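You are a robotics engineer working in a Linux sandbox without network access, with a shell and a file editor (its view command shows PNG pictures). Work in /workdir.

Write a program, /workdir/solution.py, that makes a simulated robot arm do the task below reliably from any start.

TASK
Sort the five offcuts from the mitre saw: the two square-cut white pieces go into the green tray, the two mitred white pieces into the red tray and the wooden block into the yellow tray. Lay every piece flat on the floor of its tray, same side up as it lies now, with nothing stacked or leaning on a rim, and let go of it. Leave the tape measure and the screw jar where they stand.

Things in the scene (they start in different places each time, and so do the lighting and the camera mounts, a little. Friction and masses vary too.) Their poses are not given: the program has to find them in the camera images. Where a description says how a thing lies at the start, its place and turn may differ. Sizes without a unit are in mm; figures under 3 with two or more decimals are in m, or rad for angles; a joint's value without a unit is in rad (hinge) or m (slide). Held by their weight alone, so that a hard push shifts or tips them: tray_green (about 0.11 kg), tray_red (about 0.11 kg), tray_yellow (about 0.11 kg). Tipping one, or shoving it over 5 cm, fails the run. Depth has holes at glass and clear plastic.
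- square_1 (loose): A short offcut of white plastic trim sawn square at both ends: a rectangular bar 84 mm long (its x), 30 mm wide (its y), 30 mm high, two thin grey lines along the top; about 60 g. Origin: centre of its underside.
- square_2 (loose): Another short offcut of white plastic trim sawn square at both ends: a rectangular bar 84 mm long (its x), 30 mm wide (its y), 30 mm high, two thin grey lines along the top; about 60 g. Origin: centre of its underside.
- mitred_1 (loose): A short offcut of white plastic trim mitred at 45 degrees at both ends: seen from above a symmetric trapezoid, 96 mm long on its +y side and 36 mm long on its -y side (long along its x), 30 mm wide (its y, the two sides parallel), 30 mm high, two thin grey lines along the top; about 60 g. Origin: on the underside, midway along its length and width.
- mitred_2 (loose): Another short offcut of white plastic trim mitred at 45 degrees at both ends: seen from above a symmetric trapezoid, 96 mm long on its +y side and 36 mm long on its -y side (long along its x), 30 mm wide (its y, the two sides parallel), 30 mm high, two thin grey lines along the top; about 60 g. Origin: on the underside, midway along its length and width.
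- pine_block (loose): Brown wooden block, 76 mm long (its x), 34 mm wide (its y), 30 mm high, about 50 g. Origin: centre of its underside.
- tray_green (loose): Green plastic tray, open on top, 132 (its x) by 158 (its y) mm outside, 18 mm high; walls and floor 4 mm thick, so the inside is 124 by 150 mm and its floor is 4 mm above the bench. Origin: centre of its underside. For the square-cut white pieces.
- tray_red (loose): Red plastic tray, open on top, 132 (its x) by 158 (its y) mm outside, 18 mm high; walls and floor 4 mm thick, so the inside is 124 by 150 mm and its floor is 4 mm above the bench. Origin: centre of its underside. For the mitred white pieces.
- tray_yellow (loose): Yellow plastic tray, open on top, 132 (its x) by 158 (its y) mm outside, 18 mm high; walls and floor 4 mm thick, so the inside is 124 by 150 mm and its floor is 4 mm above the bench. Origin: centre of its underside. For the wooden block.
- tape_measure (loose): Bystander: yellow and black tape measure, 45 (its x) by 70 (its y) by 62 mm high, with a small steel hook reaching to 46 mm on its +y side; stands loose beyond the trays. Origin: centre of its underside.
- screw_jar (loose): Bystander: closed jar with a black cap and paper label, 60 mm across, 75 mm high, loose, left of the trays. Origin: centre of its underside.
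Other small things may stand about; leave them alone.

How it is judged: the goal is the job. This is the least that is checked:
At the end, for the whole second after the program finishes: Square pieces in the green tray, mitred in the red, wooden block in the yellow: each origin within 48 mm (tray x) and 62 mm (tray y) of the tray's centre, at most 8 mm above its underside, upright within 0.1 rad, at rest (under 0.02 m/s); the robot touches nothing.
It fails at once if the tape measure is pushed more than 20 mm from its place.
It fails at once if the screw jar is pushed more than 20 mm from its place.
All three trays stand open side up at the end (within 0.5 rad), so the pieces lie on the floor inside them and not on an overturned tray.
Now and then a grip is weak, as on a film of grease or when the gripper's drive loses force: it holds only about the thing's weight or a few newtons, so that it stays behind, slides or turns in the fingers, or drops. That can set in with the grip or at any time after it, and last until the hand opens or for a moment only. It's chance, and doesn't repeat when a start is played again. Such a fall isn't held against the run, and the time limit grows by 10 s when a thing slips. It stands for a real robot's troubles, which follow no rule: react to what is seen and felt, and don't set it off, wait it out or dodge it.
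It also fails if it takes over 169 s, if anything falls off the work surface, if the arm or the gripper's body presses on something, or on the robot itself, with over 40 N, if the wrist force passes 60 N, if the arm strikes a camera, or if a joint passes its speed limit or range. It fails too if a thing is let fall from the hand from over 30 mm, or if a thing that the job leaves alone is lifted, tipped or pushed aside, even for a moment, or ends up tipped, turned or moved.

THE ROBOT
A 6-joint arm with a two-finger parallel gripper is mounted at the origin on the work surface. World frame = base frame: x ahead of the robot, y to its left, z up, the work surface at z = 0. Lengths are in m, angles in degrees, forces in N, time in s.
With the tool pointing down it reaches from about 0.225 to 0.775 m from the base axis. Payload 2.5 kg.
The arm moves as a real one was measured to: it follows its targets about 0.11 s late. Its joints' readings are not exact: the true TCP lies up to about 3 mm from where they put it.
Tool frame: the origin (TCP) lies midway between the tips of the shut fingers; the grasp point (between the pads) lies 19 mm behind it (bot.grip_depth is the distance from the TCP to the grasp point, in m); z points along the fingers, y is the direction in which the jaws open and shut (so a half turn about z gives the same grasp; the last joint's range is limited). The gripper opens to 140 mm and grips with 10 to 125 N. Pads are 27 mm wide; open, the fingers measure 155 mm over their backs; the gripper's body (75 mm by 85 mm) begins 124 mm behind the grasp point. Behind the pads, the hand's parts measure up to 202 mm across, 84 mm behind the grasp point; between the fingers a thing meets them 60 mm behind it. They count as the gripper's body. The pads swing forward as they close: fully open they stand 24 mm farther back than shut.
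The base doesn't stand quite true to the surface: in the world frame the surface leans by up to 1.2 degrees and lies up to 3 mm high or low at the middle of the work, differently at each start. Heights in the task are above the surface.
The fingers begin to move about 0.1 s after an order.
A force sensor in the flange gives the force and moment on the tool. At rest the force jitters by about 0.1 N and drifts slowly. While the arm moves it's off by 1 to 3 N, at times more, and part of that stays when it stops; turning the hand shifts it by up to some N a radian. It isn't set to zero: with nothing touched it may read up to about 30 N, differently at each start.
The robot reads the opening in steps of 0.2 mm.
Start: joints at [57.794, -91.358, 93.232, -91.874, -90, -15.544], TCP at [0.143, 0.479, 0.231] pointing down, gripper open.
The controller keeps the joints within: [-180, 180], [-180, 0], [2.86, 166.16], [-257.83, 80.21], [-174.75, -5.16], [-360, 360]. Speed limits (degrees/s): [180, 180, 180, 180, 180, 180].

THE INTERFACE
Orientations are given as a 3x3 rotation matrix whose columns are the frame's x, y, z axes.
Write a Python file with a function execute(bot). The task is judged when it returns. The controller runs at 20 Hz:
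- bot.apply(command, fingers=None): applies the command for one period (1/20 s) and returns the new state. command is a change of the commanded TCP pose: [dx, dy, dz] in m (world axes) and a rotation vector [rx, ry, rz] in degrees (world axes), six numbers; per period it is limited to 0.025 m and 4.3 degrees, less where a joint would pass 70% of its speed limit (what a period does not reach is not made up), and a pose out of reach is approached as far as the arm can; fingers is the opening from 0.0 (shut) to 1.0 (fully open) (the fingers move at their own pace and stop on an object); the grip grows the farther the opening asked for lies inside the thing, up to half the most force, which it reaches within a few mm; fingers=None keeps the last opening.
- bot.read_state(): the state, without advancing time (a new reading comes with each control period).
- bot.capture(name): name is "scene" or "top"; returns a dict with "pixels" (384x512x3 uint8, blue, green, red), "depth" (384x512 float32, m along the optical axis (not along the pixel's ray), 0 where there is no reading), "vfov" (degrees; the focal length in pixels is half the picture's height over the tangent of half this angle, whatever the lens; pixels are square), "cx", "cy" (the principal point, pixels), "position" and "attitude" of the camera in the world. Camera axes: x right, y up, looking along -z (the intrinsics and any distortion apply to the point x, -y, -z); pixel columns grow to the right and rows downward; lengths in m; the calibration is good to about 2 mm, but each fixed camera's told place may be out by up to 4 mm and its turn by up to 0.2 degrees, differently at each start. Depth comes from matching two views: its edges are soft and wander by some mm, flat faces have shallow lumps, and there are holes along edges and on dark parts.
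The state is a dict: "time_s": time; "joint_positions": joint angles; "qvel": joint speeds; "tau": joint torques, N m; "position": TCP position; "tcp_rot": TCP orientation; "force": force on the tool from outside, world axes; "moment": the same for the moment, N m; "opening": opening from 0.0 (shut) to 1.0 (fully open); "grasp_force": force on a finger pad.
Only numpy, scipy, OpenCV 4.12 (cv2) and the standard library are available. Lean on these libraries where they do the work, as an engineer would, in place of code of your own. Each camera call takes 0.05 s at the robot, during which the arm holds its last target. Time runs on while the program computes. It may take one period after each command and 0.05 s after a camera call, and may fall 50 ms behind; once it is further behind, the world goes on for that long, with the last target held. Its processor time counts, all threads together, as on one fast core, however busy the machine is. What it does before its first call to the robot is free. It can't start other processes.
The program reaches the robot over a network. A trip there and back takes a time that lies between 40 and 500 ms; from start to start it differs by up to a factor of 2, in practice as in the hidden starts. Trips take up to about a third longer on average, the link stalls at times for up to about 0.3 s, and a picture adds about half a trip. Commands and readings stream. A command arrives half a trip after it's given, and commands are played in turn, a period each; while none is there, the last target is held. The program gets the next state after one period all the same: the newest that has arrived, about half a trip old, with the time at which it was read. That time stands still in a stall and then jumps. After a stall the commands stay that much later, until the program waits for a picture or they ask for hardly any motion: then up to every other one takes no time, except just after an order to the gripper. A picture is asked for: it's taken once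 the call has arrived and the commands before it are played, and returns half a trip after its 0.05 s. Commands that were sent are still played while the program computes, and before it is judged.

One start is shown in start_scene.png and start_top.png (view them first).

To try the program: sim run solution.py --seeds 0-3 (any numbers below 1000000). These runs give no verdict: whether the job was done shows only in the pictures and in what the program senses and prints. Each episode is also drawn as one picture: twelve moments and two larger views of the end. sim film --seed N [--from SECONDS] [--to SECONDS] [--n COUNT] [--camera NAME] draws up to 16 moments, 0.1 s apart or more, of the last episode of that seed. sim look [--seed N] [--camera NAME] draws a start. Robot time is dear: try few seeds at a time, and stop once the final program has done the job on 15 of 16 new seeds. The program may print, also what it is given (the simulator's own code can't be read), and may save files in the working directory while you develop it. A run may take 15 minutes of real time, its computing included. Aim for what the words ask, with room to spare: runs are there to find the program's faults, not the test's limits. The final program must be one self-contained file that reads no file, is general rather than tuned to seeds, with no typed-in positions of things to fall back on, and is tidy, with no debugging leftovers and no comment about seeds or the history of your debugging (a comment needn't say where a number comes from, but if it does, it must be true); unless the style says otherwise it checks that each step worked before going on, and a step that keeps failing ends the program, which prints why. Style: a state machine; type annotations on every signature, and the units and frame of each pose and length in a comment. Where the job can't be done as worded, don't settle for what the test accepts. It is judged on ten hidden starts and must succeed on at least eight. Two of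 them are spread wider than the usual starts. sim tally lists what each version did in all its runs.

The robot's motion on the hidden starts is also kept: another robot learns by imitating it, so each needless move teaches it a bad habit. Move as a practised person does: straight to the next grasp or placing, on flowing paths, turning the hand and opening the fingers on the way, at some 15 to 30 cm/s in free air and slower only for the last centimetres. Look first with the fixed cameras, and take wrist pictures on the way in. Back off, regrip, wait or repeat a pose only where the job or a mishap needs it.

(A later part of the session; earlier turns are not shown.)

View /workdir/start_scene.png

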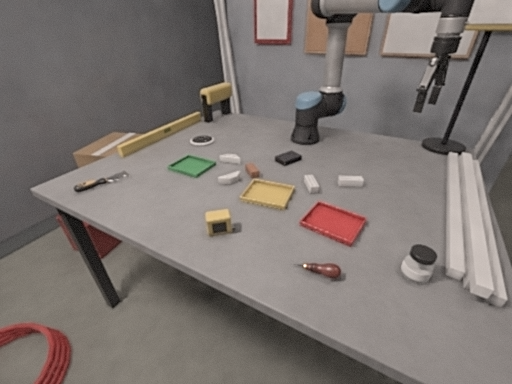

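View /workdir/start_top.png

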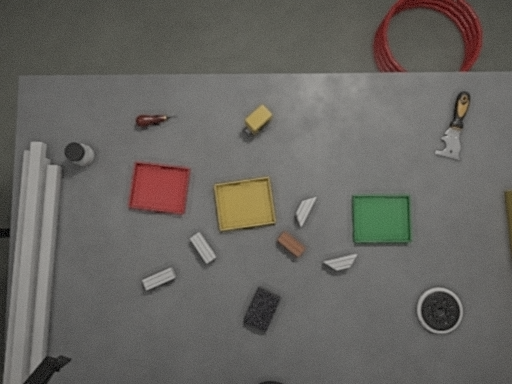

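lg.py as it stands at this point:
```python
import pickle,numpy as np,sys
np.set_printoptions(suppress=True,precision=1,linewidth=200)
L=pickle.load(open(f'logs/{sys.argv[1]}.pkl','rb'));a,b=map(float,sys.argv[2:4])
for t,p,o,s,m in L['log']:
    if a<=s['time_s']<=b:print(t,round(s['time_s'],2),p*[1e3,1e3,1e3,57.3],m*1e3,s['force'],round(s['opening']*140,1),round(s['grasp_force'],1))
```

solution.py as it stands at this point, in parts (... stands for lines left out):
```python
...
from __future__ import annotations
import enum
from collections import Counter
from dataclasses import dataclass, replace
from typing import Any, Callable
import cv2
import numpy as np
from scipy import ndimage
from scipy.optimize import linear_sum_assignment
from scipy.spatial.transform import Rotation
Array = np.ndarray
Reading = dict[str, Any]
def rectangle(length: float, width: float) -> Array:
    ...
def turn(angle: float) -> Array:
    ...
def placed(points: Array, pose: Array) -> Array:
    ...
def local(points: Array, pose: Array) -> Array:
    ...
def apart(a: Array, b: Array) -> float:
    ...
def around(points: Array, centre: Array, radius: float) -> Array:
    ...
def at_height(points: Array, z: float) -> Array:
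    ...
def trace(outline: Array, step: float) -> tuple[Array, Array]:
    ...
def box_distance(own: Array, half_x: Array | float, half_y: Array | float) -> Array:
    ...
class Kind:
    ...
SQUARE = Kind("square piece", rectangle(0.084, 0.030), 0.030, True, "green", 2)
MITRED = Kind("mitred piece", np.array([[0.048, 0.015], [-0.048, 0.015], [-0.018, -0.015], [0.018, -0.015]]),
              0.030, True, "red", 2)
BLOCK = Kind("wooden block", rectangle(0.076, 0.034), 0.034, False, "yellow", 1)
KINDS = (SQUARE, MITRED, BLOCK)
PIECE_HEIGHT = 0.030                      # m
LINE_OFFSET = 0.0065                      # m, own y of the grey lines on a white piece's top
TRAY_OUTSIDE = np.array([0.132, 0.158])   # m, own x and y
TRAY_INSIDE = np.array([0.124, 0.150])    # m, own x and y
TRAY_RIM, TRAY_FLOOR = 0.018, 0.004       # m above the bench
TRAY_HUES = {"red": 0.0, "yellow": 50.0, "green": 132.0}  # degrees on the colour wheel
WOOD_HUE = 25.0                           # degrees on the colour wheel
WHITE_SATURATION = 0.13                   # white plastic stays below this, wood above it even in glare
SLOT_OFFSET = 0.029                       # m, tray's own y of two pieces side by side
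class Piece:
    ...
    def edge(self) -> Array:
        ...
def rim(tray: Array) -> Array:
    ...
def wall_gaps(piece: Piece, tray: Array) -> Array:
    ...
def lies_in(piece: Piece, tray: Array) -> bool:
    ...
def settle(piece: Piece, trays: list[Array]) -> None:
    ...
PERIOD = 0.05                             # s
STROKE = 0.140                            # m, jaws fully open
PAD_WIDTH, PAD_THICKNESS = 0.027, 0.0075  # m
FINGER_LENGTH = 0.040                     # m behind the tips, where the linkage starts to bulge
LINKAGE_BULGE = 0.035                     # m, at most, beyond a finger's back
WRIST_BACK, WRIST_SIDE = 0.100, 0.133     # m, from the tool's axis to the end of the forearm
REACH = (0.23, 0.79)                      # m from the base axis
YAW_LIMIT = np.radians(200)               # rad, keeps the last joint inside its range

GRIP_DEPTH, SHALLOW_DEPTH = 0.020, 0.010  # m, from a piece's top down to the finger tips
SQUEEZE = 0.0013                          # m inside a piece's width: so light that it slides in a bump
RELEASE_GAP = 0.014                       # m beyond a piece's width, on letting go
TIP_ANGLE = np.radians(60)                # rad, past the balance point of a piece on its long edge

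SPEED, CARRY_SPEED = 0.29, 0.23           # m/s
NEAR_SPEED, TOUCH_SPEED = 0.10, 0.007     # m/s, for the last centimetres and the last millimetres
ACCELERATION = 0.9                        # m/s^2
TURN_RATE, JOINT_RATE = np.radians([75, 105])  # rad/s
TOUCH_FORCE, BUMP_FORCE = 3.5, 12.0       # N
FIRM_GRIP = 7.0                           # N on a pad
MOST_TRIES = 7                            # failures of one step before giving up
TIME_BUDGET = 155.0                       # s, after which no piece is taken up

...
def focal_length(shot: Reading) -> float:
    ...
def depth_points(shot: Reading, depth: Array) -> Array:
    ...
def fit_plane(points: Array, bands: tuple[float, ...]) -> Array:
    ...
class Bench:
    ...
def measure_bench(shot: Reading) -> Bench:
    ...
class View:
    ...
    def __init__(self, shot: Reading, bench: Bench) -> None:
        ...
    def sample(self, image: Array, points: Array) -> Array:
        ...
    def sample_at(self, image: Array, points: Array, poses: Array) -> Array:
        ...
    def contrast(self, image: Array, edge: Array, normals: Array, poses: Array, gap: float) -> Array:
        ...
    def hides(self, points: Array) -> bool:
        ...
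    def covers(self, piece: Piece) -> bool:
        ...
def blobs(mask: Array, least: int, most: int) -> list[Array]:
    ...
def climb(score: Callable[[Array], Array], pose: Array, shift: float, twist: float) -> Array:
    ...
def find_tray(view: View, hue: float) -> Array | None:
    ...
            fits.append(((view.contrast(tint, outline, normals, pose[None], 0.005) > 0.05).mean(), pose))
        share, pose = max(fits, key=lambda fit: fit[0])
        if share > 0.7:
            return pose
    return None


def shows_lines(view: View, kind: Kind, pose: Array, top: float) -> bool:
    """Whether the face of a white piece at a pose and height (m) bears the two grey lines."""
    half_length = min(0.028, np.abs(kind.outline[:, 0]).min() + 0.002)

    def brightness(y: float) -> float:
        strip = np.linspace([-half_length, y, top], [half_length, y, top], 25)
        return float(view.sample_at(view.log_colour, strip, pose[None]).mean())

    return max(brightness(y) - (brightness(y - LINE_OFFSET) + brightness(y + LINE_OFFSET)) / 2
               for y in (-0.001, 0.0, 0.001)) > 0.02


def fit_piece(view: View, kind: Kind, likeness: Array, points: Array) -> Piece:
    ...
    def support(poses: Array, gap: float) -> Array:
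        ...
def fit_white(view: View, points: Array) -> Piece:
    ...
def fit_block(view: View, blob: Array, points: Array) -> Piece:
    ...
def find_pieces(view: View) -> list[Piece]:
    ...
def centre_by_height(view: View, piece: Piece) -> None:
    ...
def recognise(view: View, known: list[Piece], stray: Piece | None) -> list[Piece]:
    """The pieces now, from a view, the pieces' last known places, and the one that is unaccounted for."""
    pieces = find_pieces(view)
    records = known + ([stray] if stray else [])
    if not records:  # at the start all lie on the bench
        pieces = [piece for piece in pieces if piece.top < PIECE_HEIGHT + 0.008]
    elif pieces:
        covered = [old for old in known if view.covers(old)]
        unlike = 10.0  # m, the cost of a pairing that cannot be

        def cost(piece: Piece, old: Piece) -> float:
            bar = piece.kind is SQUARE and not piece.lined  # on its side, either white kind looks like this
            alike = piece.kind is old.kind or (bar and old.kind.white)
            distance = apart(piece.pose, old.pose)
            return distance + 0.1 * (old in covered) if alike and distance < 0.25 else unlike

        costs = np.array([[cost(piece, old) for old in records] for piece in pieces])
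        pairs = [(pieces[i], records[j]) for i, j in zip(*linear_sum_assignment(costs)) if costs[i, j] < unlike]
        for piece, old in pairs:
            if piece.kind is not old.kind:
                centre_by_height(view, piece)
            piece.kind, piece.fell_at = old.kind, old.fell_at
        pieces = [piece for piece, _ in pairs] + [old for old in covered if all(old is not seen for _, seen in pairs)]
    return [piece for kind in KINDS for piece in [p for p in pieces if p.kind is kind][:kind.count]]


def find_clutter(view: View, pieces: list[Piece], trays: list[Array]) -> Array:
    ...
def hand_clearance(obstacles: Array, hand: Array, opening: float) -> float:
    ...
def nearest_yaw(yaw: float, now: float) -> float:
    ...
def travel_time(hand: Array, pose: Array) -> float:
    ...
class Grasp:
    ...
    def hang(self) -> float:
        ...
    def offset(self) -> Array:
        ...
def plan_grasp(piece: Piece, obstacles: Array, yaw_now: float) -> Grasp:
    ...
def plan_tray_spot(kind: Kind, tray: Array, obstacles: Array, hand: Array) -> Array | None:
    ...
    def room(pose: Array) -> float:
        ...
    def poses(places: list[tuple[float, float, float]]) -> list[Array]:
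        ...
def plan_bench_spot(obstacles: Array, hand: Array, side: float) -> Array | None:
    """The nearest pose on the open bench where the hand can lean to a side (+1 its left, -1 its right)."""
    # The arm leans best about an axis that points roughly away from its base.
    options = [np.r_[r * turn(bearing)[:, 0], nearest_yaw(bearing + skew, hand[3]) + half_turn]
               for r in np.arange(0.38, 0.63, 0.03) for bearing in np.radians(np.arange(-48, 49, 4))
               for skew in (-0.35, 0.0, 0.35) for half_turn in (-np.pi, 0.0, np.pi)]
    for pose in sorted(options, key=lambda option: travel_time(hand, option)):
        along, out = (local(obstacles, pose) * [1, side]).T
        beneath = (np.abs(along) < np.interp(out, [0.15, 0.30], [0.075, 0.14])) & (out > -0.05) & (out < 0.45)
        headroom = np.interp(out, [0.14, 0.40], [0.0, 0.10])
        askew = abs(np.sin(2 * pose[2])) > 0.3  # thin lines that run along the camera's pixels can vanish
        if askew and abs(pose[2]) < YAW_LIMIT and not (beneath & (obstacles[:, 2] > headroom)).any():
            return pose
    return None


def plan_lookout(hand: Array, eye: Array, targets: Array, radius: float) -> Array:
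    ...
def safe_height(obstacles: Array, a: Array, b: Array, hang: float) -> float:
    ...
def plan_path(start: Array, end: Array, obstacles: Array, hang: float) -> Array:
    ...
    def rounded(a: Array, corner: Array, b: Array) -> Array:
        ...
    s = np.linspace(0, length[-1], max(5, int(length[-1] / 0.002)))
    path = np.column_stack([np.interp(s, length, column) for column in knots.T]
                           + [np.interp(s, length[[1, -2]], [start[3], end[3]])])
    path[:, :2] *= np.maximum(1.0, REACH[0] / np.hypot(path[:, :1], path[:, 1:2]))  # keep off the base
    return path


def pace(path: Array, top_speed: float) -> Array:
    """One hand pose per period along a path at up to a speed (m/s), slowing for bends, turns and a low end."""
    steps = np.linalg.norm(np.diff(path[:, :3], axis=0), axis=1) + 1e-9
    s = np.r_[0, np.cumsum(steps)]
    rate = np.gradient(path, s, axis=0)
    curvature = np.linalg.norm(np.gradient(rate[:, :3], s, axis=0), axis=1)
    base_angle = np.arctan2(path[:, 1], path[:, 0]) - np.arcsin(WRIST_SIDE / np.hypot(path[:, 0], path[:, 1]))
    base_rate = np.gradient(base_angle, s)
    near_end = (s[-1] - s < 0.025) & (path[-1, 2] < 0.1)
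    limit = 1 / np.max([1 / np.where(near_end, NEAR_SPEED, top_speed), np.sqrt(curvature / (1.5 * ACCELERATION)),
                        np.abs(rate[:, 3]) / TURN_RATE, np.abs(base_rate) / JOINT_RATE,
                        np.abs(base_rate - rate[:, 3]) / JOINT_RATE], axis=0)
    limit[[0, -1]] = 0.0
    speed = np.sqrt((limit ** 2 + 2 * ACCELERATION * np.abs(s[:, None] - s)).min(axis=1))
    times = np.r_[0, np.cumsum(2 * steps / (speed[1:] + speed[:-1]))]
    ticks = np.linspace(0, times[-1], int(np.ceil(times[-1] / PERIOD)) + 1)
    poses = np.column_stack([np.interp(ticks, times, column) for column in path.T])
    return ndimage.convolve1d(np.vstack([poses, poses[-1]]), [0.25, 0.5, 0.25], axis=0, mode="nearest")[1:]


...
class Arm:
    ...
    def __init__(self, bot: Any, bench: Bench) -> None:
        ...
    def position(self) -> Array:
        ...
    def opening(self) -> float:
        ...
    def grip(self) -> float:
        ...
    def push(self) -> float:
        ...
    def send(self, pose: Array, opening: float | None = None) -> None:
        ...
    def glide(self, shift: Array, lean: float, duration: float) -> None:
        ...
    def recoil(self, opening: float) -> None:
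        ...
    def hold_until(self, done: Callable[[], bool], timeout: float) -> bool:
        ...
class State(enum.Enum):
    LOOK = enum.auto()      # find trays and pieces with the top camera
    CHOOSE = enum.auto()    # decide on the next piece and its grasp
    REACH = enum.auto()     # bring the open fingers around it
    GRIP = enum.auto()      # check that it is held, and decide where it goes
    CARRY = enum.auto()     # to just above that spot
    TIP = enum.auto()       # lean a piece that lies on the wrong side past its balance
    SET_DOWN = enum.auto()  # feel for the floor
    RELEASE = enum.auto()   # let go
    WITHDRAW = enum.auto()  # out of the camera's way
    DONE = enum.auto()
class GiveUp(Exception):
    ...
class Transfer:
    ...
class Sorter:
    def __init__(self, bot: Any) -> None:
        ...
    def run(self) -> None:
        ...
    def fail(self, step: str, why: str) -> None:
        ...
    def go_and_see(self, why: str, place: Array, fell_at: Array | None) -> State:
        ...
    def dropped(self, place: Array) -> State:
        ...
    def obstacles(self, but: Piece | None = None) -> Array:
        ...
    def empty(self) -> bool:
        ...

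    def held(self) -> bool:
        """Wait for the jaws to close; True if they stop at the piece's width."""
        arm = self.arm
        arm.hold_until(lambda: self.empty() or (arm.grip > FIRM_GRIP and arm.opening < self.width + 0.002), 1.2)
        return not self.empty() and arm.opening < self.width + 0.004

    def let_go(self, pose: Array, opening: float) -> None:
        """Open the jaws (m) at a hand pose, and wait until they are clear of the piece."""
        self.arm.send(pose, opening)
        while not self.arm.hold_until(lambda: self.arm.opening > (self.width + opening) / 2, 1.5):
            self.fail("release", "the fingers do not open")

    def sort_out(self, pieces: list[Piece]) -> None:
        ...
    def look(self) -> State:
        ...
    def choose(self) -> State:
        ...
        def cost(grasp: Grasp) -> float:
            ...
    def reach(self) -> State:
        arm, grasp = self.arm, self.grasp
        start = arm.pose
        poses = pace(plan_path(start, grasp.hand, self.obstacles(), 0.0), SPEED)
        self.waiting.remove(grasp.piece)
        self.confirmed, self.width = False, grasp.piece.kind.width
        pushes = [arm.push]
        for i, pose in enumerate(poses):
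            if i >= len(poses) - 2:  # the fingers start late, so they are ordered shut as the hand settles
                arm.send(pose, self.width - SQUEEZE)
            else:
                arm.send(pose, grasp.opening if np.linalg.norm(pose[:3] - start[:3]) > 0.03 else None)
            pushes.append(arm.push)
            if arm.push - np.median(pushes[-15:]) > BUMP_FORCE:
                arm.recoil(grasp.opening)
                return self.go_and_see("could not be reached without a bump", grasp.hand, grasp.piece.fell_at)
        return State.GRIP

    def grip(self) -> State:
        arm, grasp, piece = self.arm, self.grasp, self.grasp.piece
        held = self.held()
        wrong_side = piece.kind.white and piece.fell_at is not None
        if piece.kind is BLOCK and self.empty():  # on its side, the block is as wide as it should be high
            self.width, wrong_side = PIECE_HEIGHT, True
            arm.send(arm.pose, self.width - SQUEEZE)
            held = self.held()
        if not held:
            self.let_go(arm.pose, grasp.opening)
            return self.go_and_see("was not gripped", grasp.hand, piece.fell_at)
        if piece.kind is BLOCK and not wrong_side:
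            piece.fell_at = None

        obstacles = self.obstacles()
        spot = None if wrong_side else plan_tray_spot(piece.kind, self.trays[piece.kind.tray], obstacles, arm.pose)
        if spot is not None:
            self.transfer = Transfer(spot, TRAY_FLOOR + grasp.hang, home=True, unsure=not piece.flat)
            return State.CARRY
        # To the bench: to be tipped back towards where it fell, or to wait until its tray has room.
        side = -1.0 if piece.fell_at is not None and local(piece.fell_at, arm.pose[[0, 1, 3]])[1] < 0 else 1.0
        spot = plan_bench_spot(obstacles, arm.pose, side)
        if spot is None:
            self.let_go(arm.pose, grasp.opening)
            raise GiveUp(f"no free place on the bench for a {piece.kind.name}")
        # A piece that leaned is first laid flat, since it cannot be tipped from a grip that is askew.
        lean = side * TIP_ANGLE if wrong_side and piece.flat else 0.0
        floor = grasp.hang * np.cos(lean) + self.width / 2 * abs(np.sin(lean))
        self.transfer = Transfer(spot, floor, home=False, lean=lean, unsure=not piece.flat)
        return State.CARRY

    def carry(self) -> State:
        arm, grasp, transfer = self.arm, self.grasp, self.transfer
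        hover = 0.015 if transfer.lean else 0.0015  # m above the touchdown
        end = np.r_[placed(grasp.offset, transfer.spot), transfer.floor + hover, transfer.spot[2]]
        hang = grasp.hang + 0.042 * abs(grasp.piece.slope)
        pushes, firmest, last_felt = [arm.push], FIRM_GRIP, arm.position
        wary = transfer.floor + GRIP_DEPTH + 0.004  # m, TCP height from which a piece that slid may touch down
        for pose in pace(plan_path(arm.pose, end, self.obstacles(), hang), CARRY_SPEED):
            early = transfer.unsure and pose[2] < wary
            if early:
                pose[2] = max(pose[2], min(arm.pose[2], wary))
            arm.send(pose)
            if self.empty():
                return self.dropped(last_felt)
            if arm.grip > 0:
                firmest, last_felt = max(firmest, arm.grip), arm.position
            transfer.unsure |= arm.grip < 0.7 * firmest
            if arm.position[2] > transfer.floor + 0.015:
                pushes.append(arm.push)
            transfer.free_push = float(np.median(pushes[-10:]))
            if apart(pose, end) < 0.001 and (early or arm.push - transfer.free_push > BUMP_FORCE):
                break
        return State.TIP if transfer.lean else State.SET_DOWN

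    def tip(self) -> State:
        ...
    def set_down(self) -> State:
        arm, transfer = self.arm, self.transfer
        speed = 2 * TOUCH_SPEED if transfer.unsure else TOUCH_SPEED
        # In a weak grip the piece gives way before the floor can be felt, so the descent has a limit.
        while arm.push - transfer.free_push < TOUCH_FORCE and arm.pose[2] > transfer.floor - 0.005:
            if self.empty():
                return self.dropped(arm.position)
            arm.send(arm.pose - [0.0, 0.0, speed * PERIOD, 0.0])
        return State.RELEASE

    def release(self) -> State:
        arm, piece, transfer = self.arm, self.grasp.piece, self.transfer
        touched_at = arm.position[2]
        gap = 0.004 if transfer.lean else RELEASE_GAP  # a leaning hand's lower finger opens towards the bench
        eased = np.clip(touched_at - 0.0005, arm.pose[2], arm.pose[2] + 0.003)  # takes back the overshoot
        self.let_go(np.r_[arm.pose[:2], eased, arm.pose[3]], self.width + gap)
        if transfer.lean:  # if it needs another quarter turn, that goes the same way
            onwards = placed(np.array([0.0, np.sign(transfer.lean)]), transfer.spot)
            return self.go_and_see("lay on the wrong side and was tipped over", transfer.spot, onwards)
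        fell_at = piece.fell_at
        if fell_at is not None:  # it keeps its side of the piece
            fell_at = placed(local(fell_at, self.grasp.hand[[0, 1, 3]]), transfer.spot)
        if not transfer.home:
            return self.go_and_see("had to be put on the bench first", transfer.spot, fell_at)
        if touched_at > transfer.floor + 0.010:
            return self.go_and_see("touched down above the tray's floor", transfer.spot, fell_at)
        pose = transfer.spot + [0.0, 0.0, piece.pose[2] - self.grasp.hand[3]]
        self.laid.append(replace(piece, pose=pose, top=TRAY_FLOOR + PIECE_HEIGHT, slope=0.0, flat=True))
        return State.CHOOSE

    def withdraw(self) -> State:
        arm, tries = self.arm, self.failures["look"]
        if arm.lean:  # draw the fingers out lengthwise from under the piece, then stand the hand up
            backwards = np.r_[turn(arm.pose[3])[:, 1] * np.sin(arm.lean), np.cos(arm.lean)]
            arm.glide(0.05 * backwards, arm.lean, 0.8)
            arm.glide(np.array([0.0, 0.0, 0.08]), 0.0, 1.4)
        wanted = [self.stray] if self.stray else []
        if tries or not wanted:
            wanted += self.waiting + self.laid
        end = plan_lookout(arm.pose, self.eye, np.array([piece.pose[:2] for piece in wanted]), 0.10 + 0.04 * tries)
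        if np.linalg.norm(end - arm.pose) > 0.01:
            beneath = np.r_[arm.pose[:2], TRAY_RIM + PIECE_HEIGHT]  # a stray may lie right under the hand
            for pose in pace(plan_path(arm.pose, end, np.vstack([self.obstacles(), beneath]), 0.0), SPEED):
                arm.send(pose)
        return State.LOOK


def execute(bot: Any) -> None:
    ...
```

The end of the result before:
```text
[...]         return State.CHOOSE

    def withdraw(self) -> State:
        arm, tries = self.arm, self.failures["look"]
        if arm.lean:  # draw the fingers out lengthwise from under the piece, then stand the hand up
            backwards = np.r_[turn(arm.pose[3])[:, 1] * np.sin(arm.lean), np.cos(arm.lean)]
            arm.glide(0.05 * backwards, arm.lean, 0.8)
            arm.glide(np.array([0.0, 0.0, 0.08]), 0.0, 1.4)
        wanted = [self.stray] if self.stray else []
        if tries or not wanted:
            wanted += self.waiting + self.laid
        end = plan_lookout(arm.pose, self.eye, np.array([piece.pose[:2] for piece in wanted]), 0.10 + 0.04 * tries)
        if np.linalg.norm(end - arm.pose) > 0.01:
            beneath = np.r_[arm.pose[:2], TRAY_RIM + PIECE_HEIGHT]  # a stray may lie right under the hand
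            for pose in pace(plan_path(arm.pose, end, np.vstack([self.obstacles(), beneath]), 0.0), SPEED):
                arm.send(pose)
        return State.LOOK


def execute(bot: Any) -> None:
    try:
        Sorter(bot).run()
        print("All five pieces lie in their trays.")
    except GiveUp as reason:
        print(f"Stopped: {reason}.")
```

```bash
cd /workdir; python3 - <<'E'
s=open('solution.py').read()
def rep(a,b):
    global s
    assert s.count(a)==1,a
    s=s.replace(a,b)
a=s.index("    def held(");b=s.index("    def let_go(")
s=s[:a]+'''    def await_jaws(self) -> None:
        """Wait for the jaws to close and for their force to build up."""
        arm = self.arm
        arm.hold_until(lambda: arm.grip > FIRM_GRIP or arm.opening < self.width + 0.002, 1.5)
        built_up = arm.state["time_s"] + 0.15
        arm.hold_until(lambda: arm.grip > FIRM_GRIP or self.empty() or arm.state["time_s"] > built_up, 1.0)

'''+s[b:]
a=s.index("        held = self.held()\n        wrong_side");b=s.index("        obstacles = self.obstacles()\n        spot = None")
s=s[:a]+'''        self.await_jaws()
        if piece.kind is BLOCK and self.empty():  # on its side, the block is as wide as it should be high
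            self.width = PIECE_HEIGHT
            arm.send(arm.pose, self.width - SQUEEZE)
            self.await_jaws()
        if self.empty() or arm.opening > self.width + 0.004:
            self.let_go(arm.pose, grasp.opening)
            return self.go_and_see("was not gripped", grasp.hand, piece.fell_at)
        if arm.grip < FIRM_GRIP:
            self.fail("grip", f"the grip on a {piece.kind.name} is too weak")
            self.let_go(arm.pose, self.width + 0.006)
            arm.send(arm.pose, self.width - SQUEEZE)
            return State.GRIP
        if piece.kind is BLOCK and self.width == BLOCK.width:
            piece.fell_at = None
        wrong_side = piece.fell_at is not None or self.width < piece.kind.width

'''+s[b:]
rep('''        # A piece that leaned is first laid flat, since it cannot be tipped from a grip that is askew.
        lean = side * TIP_ANGLE if wrong_side and piece.flat else 0.0
''','''        # One that leaned, or whose lines the camera may have missed, is only laid down for another look.
        unclear = piece.kind.white and piece.outline is piece.kind.outline and off_axis(piece.pose[2]) < 0.07
        lean = side * TIP_ANGLE if wrong_side and piece.flat and not unclear else 0.0
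''')
rep('''        askew = abs(np.sin(2 * pose[2])) > 0.3  # thin lines that run along the camera's pixels can vanish
        if askew and abs(pose[2]) < YAW_LIMIT and not (beneath & (obstacles[:, 2] > headroom)).any():
''','''        if off_axis(pose[2]) > 0.15 and abs(pose[2]) < YAW_LIMIT and not (beneath & (obstacles[:, 2] > headroom)).any():
''')
rep('''def shows_lines(''','''def off_axis(yaw: float) -> float:
    """Angle (rad) from a yaw to the nearest bench axis. Pixel rows run along those, and can miss a thin line."""
    return abs((yaw + np.pi / 4) % (np.pi / 2) - np.pi / 4)


def shows_lines(''')
rep('''            if piece.kind is not old.kind:
                centre_by_height(view, piece)
            piece.kind, piece.fell_at = old.kind, old.fell_at
''','''            piece.fell_at = old.fell_at
            if piece.kind is not old.kind:  # a mitred piece on its side
                piece.kind, piece.fell_at = old.kind, old.pose[:2] if old.fell_at is None else old.fell_at
                centre_by_height(view, piece)
''')
rep('''            return self.go_and_see("touched down above the tray's floor", transfer.spot, fell_at)
''','''            return self.go_and_see("touched down above the tray's floor", transfer.spot, transfer.spot[:2])
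''')
rep('''        fell_at = piece.fell_at
        if fell_at is not None:  # it keeps its side of the piece
            fell_at = placed(local(fell_at, self.grasp.hand[[0, 1, 3]]), transfer.spot)
        if not transfer.home:
''','''        if not transfer.home:
            fell_at = piece.fell_at
            if fell_at is not None:  # that place keeps to its side of the piece
                fell_at = placed(local(fell_at, self.grasp.hand[[0, 1, 3]]), transfer.spot)
''')
open('solution.py','w').write(s)
E
awk 'length>120{print FILENAME": "FNR}' solution.py; cat solution.py wrap.txt drop.txt > devdrop.py; sim run devdrop.py --seeds 13,16 | cut -c1-300
```

```text
seed 13: stopped at 32.02 s: the force at the wrist passed 60 N (32.02 s, 0.61 s of it while the program computed)
  peaks (forces smoothed over 0.04 s; joint_speed as a share of its limit): {'wrist_N': 61.49, 'joint_speed': 0.5}
  printed:
      0.1 pick square piece [0.405 0.328 0.01  2.64 ] open 0.066 margin 0.018 | grip 15.2N 29.4 | FORCED DROP 0.185
    5.3 s: a square piece slipped out of the fingers
      6.1 look CHOOSE [] waiting []
      6.1 pick square piece [ 0.533 -0.103  0.01   3.013] open 0.066 margin 0.018 | grip 15.7N 29.4 | touch 0.5mm 6.5N grip 16.5 unsure False
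     10.1 pick mitred piece [ 0.418 -0.249  0.01   0.577] open 0.066 margin 0.018 | grip 15.2N 29.4 | FORCED DROP 0.124
    15.2 s: a mitred piece slipped out of the fingers
     16.3 look CHOOSE [('green', 18, 0.99, 'L')] waiting []
     16.3 pick mitred piece [ 0.633  0.003  0.022 -0.164] open 0.066 margin 0.018 | grip 12.3N 29.2 | touch -0.1mm 4.0N grip 12.9 unsure False
     20.2 pick square piece [ 0.538  0.062  0.01  -1.676] open 0.066 margin 0.018 | grip 16.6N 29.4 | touch 8.2mm 6.5N grip 14.9 unsure True
     26.8 pick wooden block [ 0.445 -0.049  0.01  -1.94 ] open 0.070 margin 0.018 | grip 19.1N 33.5 | FORCED DROP 0.044
    31.9 s: a wooden block slipped out of the fingers
    
    log 350630706
seed 16: ran (50.58 s, 1.01 s of it while the program computed)
  peaks (forces smoothed over 0.04 s; joint_speed as a share of its limit): {'wrist_N': 18.01, 'joint_speed': 0.48}
  printed:
      0.2 pick square piece [0.436 0.227 0.01  2.063] open 0.066 margin 0.018 | grip 19.6N 29.5 | FORCED DROP 0.098
    5.4 s: a square piece slipped out of the fingers
      6.4 look CHOOSE [] waiting [('green', [0.61, -0.071, 0.088], 0.03, 0.99, '-', True, [0.012, 0.006])]
      6.4 pick square piece [ 0.61  -0.071  0.022  3.23 ] open 0.066 margin 0.018 | grip 13.2N 29.2 | touch 0.4mm 5.9N grip 13.8 unsure False
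    13.3 s: a square piece lay on the wrong side and was tipped over
     16.3 look CHOOSE [] waiting []
     16.3 pick square piece [ 0.527 -0.335  0.01   2.911] open 0.066 margin 0.018 | grip 15.9N 29.4 | touch 0.5mm 7.8N grip 16.7 unsure False
     20.6 pick mitred piece [0.414 0.044 0.01  3.342] open 0.066 margin 0.018 | grip 15.8N 29.4 | FORCED DROP 0.054
    25.1 s: a mitred piece slipped out of the fingers
    
     26.2 look CHOOSE [('green', 19, 1.0, 'L'), ('red', 10, 1.0, 'L')] waiting []
     26.2 pick mitred piece [0.536 0.087 0.01  1.409] open 0.066 margin 0.018 | grip 18.4N 29.4 | touch 0.2mm 5.3N grip 18.9 unsure False
     31.5 pick wooden block [ 0.463 -0.217  0.01   1.305] open 0.070 margin 0.018 | grip 16.2N 33.4 | FORCED DROP 0.14
    36.4 s: a wooden block slipped out of the fingers
     37.4 look CHOOSE [('green', 19, 1.0, 'L'), ('red', 13, 1.0, 'L'), ('red', 10, 1.0, 'L')] waiting [('yellow', [0.608, 0.236, 1.611], 0.034, 0.82, '-', True, [0.026, 0.099])]
     37.4 pick wooden block [0.608 0.236 0.024 1.611] open 0.070 margin 0.018 | grip 17.2N 33.4 | touch 0.3mm 5.3N grip 17.9 unsure False
     41.1 pick square piece [ 0.332 -0.282  0.01   1.07 ] open 0.066 margin 0.018 | grip 15.6N 29.4 | touch 0.7mm 5.2N grip 16.4 unsure False
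     48.7 look CHOOSE [('green', 17, 1.0, 'L'), ('green', 19, 1.0, 'L'), ('red', 11, 1.0, 'L'), ('red', 14, 1.0, 'L'), ('yellow', 32, 0.76, '-')] waiting []
    All five pieces lie in their trays.
    log 353434962
seed 13 drawn, picture: /workdir/pics/film_34_13.png
seed 16 drawn, picture: /workdir/pics/film_34_16.png
2 run
```

```bash
cd /workdir; python3 lg.py 350630706 31.2 32.2
```

```text
carry 31.23 [539.5 285.6  59.  -87.9] [511.1 184.7  62. ] [ 6.2 20.3  4.9] 33.4 19.3
carry 31.27 [542.5 296.3  56.9 -87.2] [514.2 195.6  62. ] [ 6.1 20.9  5.6] 33.4 19.3
carry 31.32 [545.4 306.4  53.9 -86.5] [517.3 206.5  62. ] [ 5.7 21.4  5.8] 33.4 19.3
carry 31.38 [547.8 315.   49.6 -85.8] [520.4 217.4  62. ] [ 6.  22.   5.6] 33.4 19.3
carry 31.43 [549.5 320.7  44.6 -85.3] [523.5 228.3  62. ] [ 5.6 21.2  4.6] 33.4 19.3
carry 31.48 [550.3 323.5  39.5 -84.9] [526.6 239.2  61.9] [ 6.1 21.4  5.6] 33.4 19.3
carry 31.52 [550.5 324.4  34.5 -84.7] [529.7 250.   61.7] [ 5.7 20.7  4.8] 33.4 19.3
carry 31.57 [550.5 324.5  29.6 -84.6] [532.8 260.9  61.2] [ 5.7 19.9  5.2] 33.4 19.3
carry 31.62 [550.5 324.5  24.7 -84.6] [535.8 271.8  60.4] [ 6.5 20.7  6. ] 33.4 19.3
carry 31.68 [550.5 324.5  20.3 -84.6] [538.9 282.6  59.1] [ 6.3 21.1  6.6] 34.9 0.5
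carry 31.73 [550.5 324.5  17.3 -84.6] [541.9 293.1  57.1] [ 6.3 22.5  5.9] 35.0 0.0
set_down 31.77 [550.5 324.5  17.3 -84.6] [544.8 303.   54.2] [ 7.2 22.7  6.2] 32.9 0.0
set_down 31.82 [550.5 324.5  16.6 -84.6] [547.1 311.4  50.4] [ 5.8 22.1  5.8] 32.7 0.0
set_down 31.88 [550.5 324.5  28.6 -84.6] [548.7 317.6  45.7] [ 5.6 21.9  6.3] 32.7 0.0
set_down 31.93 [550.5 324.5  40.6 -84.6] [549.6 321.3  40.7] [ 5.3 22.5  6.1] 32.7 0.0
```

```bash
cd /workdir; python3 - <<'E'
s=open('solution.py').read()
def rep(a,b):
    global s
    assert s.count(a)==1,a
    s=s.replace(a,b)
rep('''SPEED, CARRY_SPEED = 0.29, 0.23           # m/s
NEAR_SPEED, TOUCH_SPEED = 0.10, 0.007     # m/s, for the last centimetres and the last millimetres
''','''SPEED, CARRY_SPEED = 0.29, 0.23           # m/s, with an empty and a full hand
NEAR_SPEED, LOWER_SPEED = 0.12, 0.055     # m/s, likewise, over the last stretch down
LAST_STRETCH = 0.032                      # m
TOUCH_SPEED = 0.007                       # m/s, feeling for the floor
''')
rep('''def pace(path: Array, top_speed: float) -> Array:
    """One hand pose per period along a path at up to a speed (m/s), slowing for bends, turns and a low end."""
''','''def pace(path: Array, top_speed: float, end_speed: float) -> Array:
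    """One hand pose per period along a path, within speeds (m/s) for the way and for its last stretch."""
''')
rep("    near_end = (s[-1] - s < 0.025) & (path[-1, 2] < 0.1)\n","    near_end = s[-1] - s < LAST_STRETCH\n")
rep("np.where(near_end, NEAR_SPEED, top_speed)","np.where(near_end, end_speed, top_speed)")
rep("self.obstacles(), 0.0), SPEED)\n","self.obstacles(), 0.0), SPEED, NEAR_SPEED)\n")
rep("beneath]), 0.0), SPEED)","beneath]), 0.0), SPEED, SPEED)")
a=s.index("        wary = transfer.floor");b=s.index("            if self.empty():\n                return self.dropped(last_felt)")
s=s[:a]+'''        # Below this TCP height (m) a piece that slid may touch down, and the fingers may meet one that fell.
        wary = transfer.floor + GRIP_DEPTH + 0.004
        for pose in pace(plan_path(arm.pose, end, self.obstacles(), hang), CARRY_SPEED, LOWER_SPEED):
            low = pose[2] < wary and pose[2] < arm.pose[2]
            if low:  # if the link lags, let the readings catch up before going on blind
                arm.hold_until(lambda: self.empty() or arm.position[2] < wary + 0.025, 1.0)
            early = low and (transfer.unsure or self.empty())
            if early:
                pose[2] = min(arm.pose[2], wary)
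            arm.send(pose)
'''+s[b:]
open('solution.py','w').write(s)
E
cat > drop2.txt <<'E'
def HOOK(s,L,f,st={'k':0,'at':None,'ev':-1,'rng':np.random.default_rng(),'done':set()}):
    if L['ev'][-1][0] not in('carry','set_down'):return f
    if L['ev'][-1][0]=='carry' and st['ev']!=len(L['ev']):
        st['ev']=len(L['ev']);st['k']=0;k=s.grasp.piece.kind
        st['at']={'green':.04,'red':.015,'yellow':.002}[k.tray] if k not in st['done'] else None
        st['done'].add(k)
    if st['at'] is None:return f
    if st['k']==0 and apart(s.arm.pose,s.transfer.spot)>st['at']:return f
    st['k']+=1
    if st['k']==1:print('FORCED DROP',round(st['at'],3))
    if f is not None:return f
    return (s.width+.001)/STROKE if st['k']<3 else (s.width-SQUEEZE)/STROKE if st['k']==3 else None
E
cat solution.py wrap.txt drop2.txt > devdrop.py; sim run devdrop.py --seeds 13,17 | cut -c1-300
```

```text
seed 13: ran (47.88 s, 1.29 s of it while the program computed)
  peaks (forces smoothed over 0.04 s; joint_speed as a share of its limit): {'wrist_N': 44.63, 'joint_speed': 0.5}
  printed:
      0.1 pick square piece [0.405 0.328 0.01  2.64 ] open 0.066 margin 0.018 | grip 15.2N 29.4 | FORCED DROP 0.04
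    6.0 s: a square piece slipped out of the fingers
      6.9 look CHOOSE [] waiting []
      6.9 pick square piece [ 0.546 -0.28   0.014  2.099] open 0.058 margin 0.014 | grip 11.6N 29.4 | touch 0.3mm 4.6N grip 15.9 unsure False
     11.0 pick mitred piece [ 0.418 -0.249  0.01   0.579] open 0.066 margin 0.018 | grip 15.2N 29.4 | FORCED DROP 0.015
    16.6 s: a mitred piece slipped out of the fingers
    
     17.8 look CHOOSE [('green', 12, 0.98, 'L')] waiting []
     17.8 pick mitred piece [ 0.686  0.098  0.014 -0.103] open 0.066 margin 0.018 | grip 14.8N 29.2 | touch 0.1mm 4.5N grip 15.6 unsure False
     22.0 pick square piece [ 0.538  0.062  0.01  -1.68 ] open 0.066 margin 0.018 | grip 18.2N 29.4 | touch 0.9mm 6.1N grip 18.6 unsure False
     28.2 pick wooden block [ 0.444 -0.05   0.01  -1.939] open 0.070 margin 0.018 | grip 19.5N 33.5 | FORCED DROP 0.002
    touch 16.6mm 25.0N grip 12.1 unsure True
    33.9 s: a wooden block touched down above the tray's floor
     35.0 look CHOOSE [('green', 13, 0.98, 'L'), ('green', 19, 0.96, 'L'), ('red', 13, 1.0, 'L')] waiting [('yellow', [0.56, 0.321, 1.68], 0.034, 0.63, '-', True, [0.01, -0.003])]
     35.0 pick wooden block [ 0.56   0.321  0.024 -1.462] open 0.070 margin 0.018 | grip 12.7N 33.2 | 37.7 s: a wooden block slipped out of the fingers
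     38.7 look CHOOSE [('green', 13, 0.98, 'L'), ('green', 19, 0.96, 'L'), ('red', 13, 1.0, 'L'), ('yellow', 27, 0.63, '-')] waiting []
     38.7 pick mitred piece [ 0.434  0.093  0.01  -1.969] open 0.066 margin 0.018 | grip 17.0N 29.4 | touch -0.8mm 5.4N grip 17.5 unsure False
     46.0 look CHOOSE [('green', 12, 0.97, 'L'), ('green', 19, 0.97, 'L'), ('red', 12, 1.0, 'L'), ('red', 13, 0.99, 'L'), ('yellow', 27, 0.68, '-')] waiting []
    All five pieces lie in their trays.
    log 366641821
seed 17: ran (34.76 s, 0.85 s of it while the program computed)
  peaks (forces smoothed over 0.04 s; joint_speed as a share of its limit): {'wrist_N': 34.86, 'joint_speed': 0.43}
  printed:
      0.2 pick square piece [0.383 0.298 0.01  2.316] open 0.066 margin 0.018 | grip 15.5N 29.4 | FORCED DROP 0.04
    4.4 s: a square piece slipped out of the fingers
    
      5.6 look CHOOSE [('green', 4, 1.0, 'L')] waiting []
      5.6 pick square piece [0.424 0.052 0.01  3.056] open 0.052 margin 0.011 | grip 16.8N 29.4 | touch 0.9mm 4.3N grip 17.2 unsure False
     10.8 pick wooden block [0.45  0.133 0.01  0.657] open 0.070 margin 0.018 | grip 15.7N 33.4 | FORCED DROP 0.002
    touch 17.3mm 10.8N grip 10.3 unsure True
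    16.2 s: a wooden block touched down above the tray's floor
     17.3 look CHOOSE [('green', 19, 1.0, 'L'), ('green', 3, 1.0, 'L')] waiting [('yellow', [0.542, -0.066, -0.044], 0.034, 0.74, '-', True, [-0.007, 0.005])]
     17.3 pick wooden block [ 0.542 -0.066  0.024 -0.044] open 0.070 margin 0.018 | grip 13.6N 33.2 | touch 0.2mm 5.0N grip 14.2 unsure False
     21.3 pick mitred piece [ 0.396 -0.228  0.01   0.008] open 0.066 margin 0.018 | grip 22.7N 29.5 | FORCED DROP 0.015
    touch 0.7mm 13.4N grip 24.2 unsure True
     27.0 pick mitred piece [ 0.434 -0.153  0.01  -1.077] open 0.058 margin 0.012 | grip 12.2N 29.4 | touch 1.0mm 5.6N grip 16.3 unsure False
     32.9 look CHOOSE [('green', 19, 1.0, 'L'), ('green', 3, 1.0, 'L'), ('red', 14, 0.99, 'L'), ('red', 12, 0.89, 'L'), ('yellow', 21, 0.72, '-')] waiting []
    All five pieces lie in their trays.
    log 363434771
seed 13 drawn, picture: /workdir/pics/film_36_13.png
seed 17 drawn, picture: /workdir/pics/film_36_17.png
2 run
```

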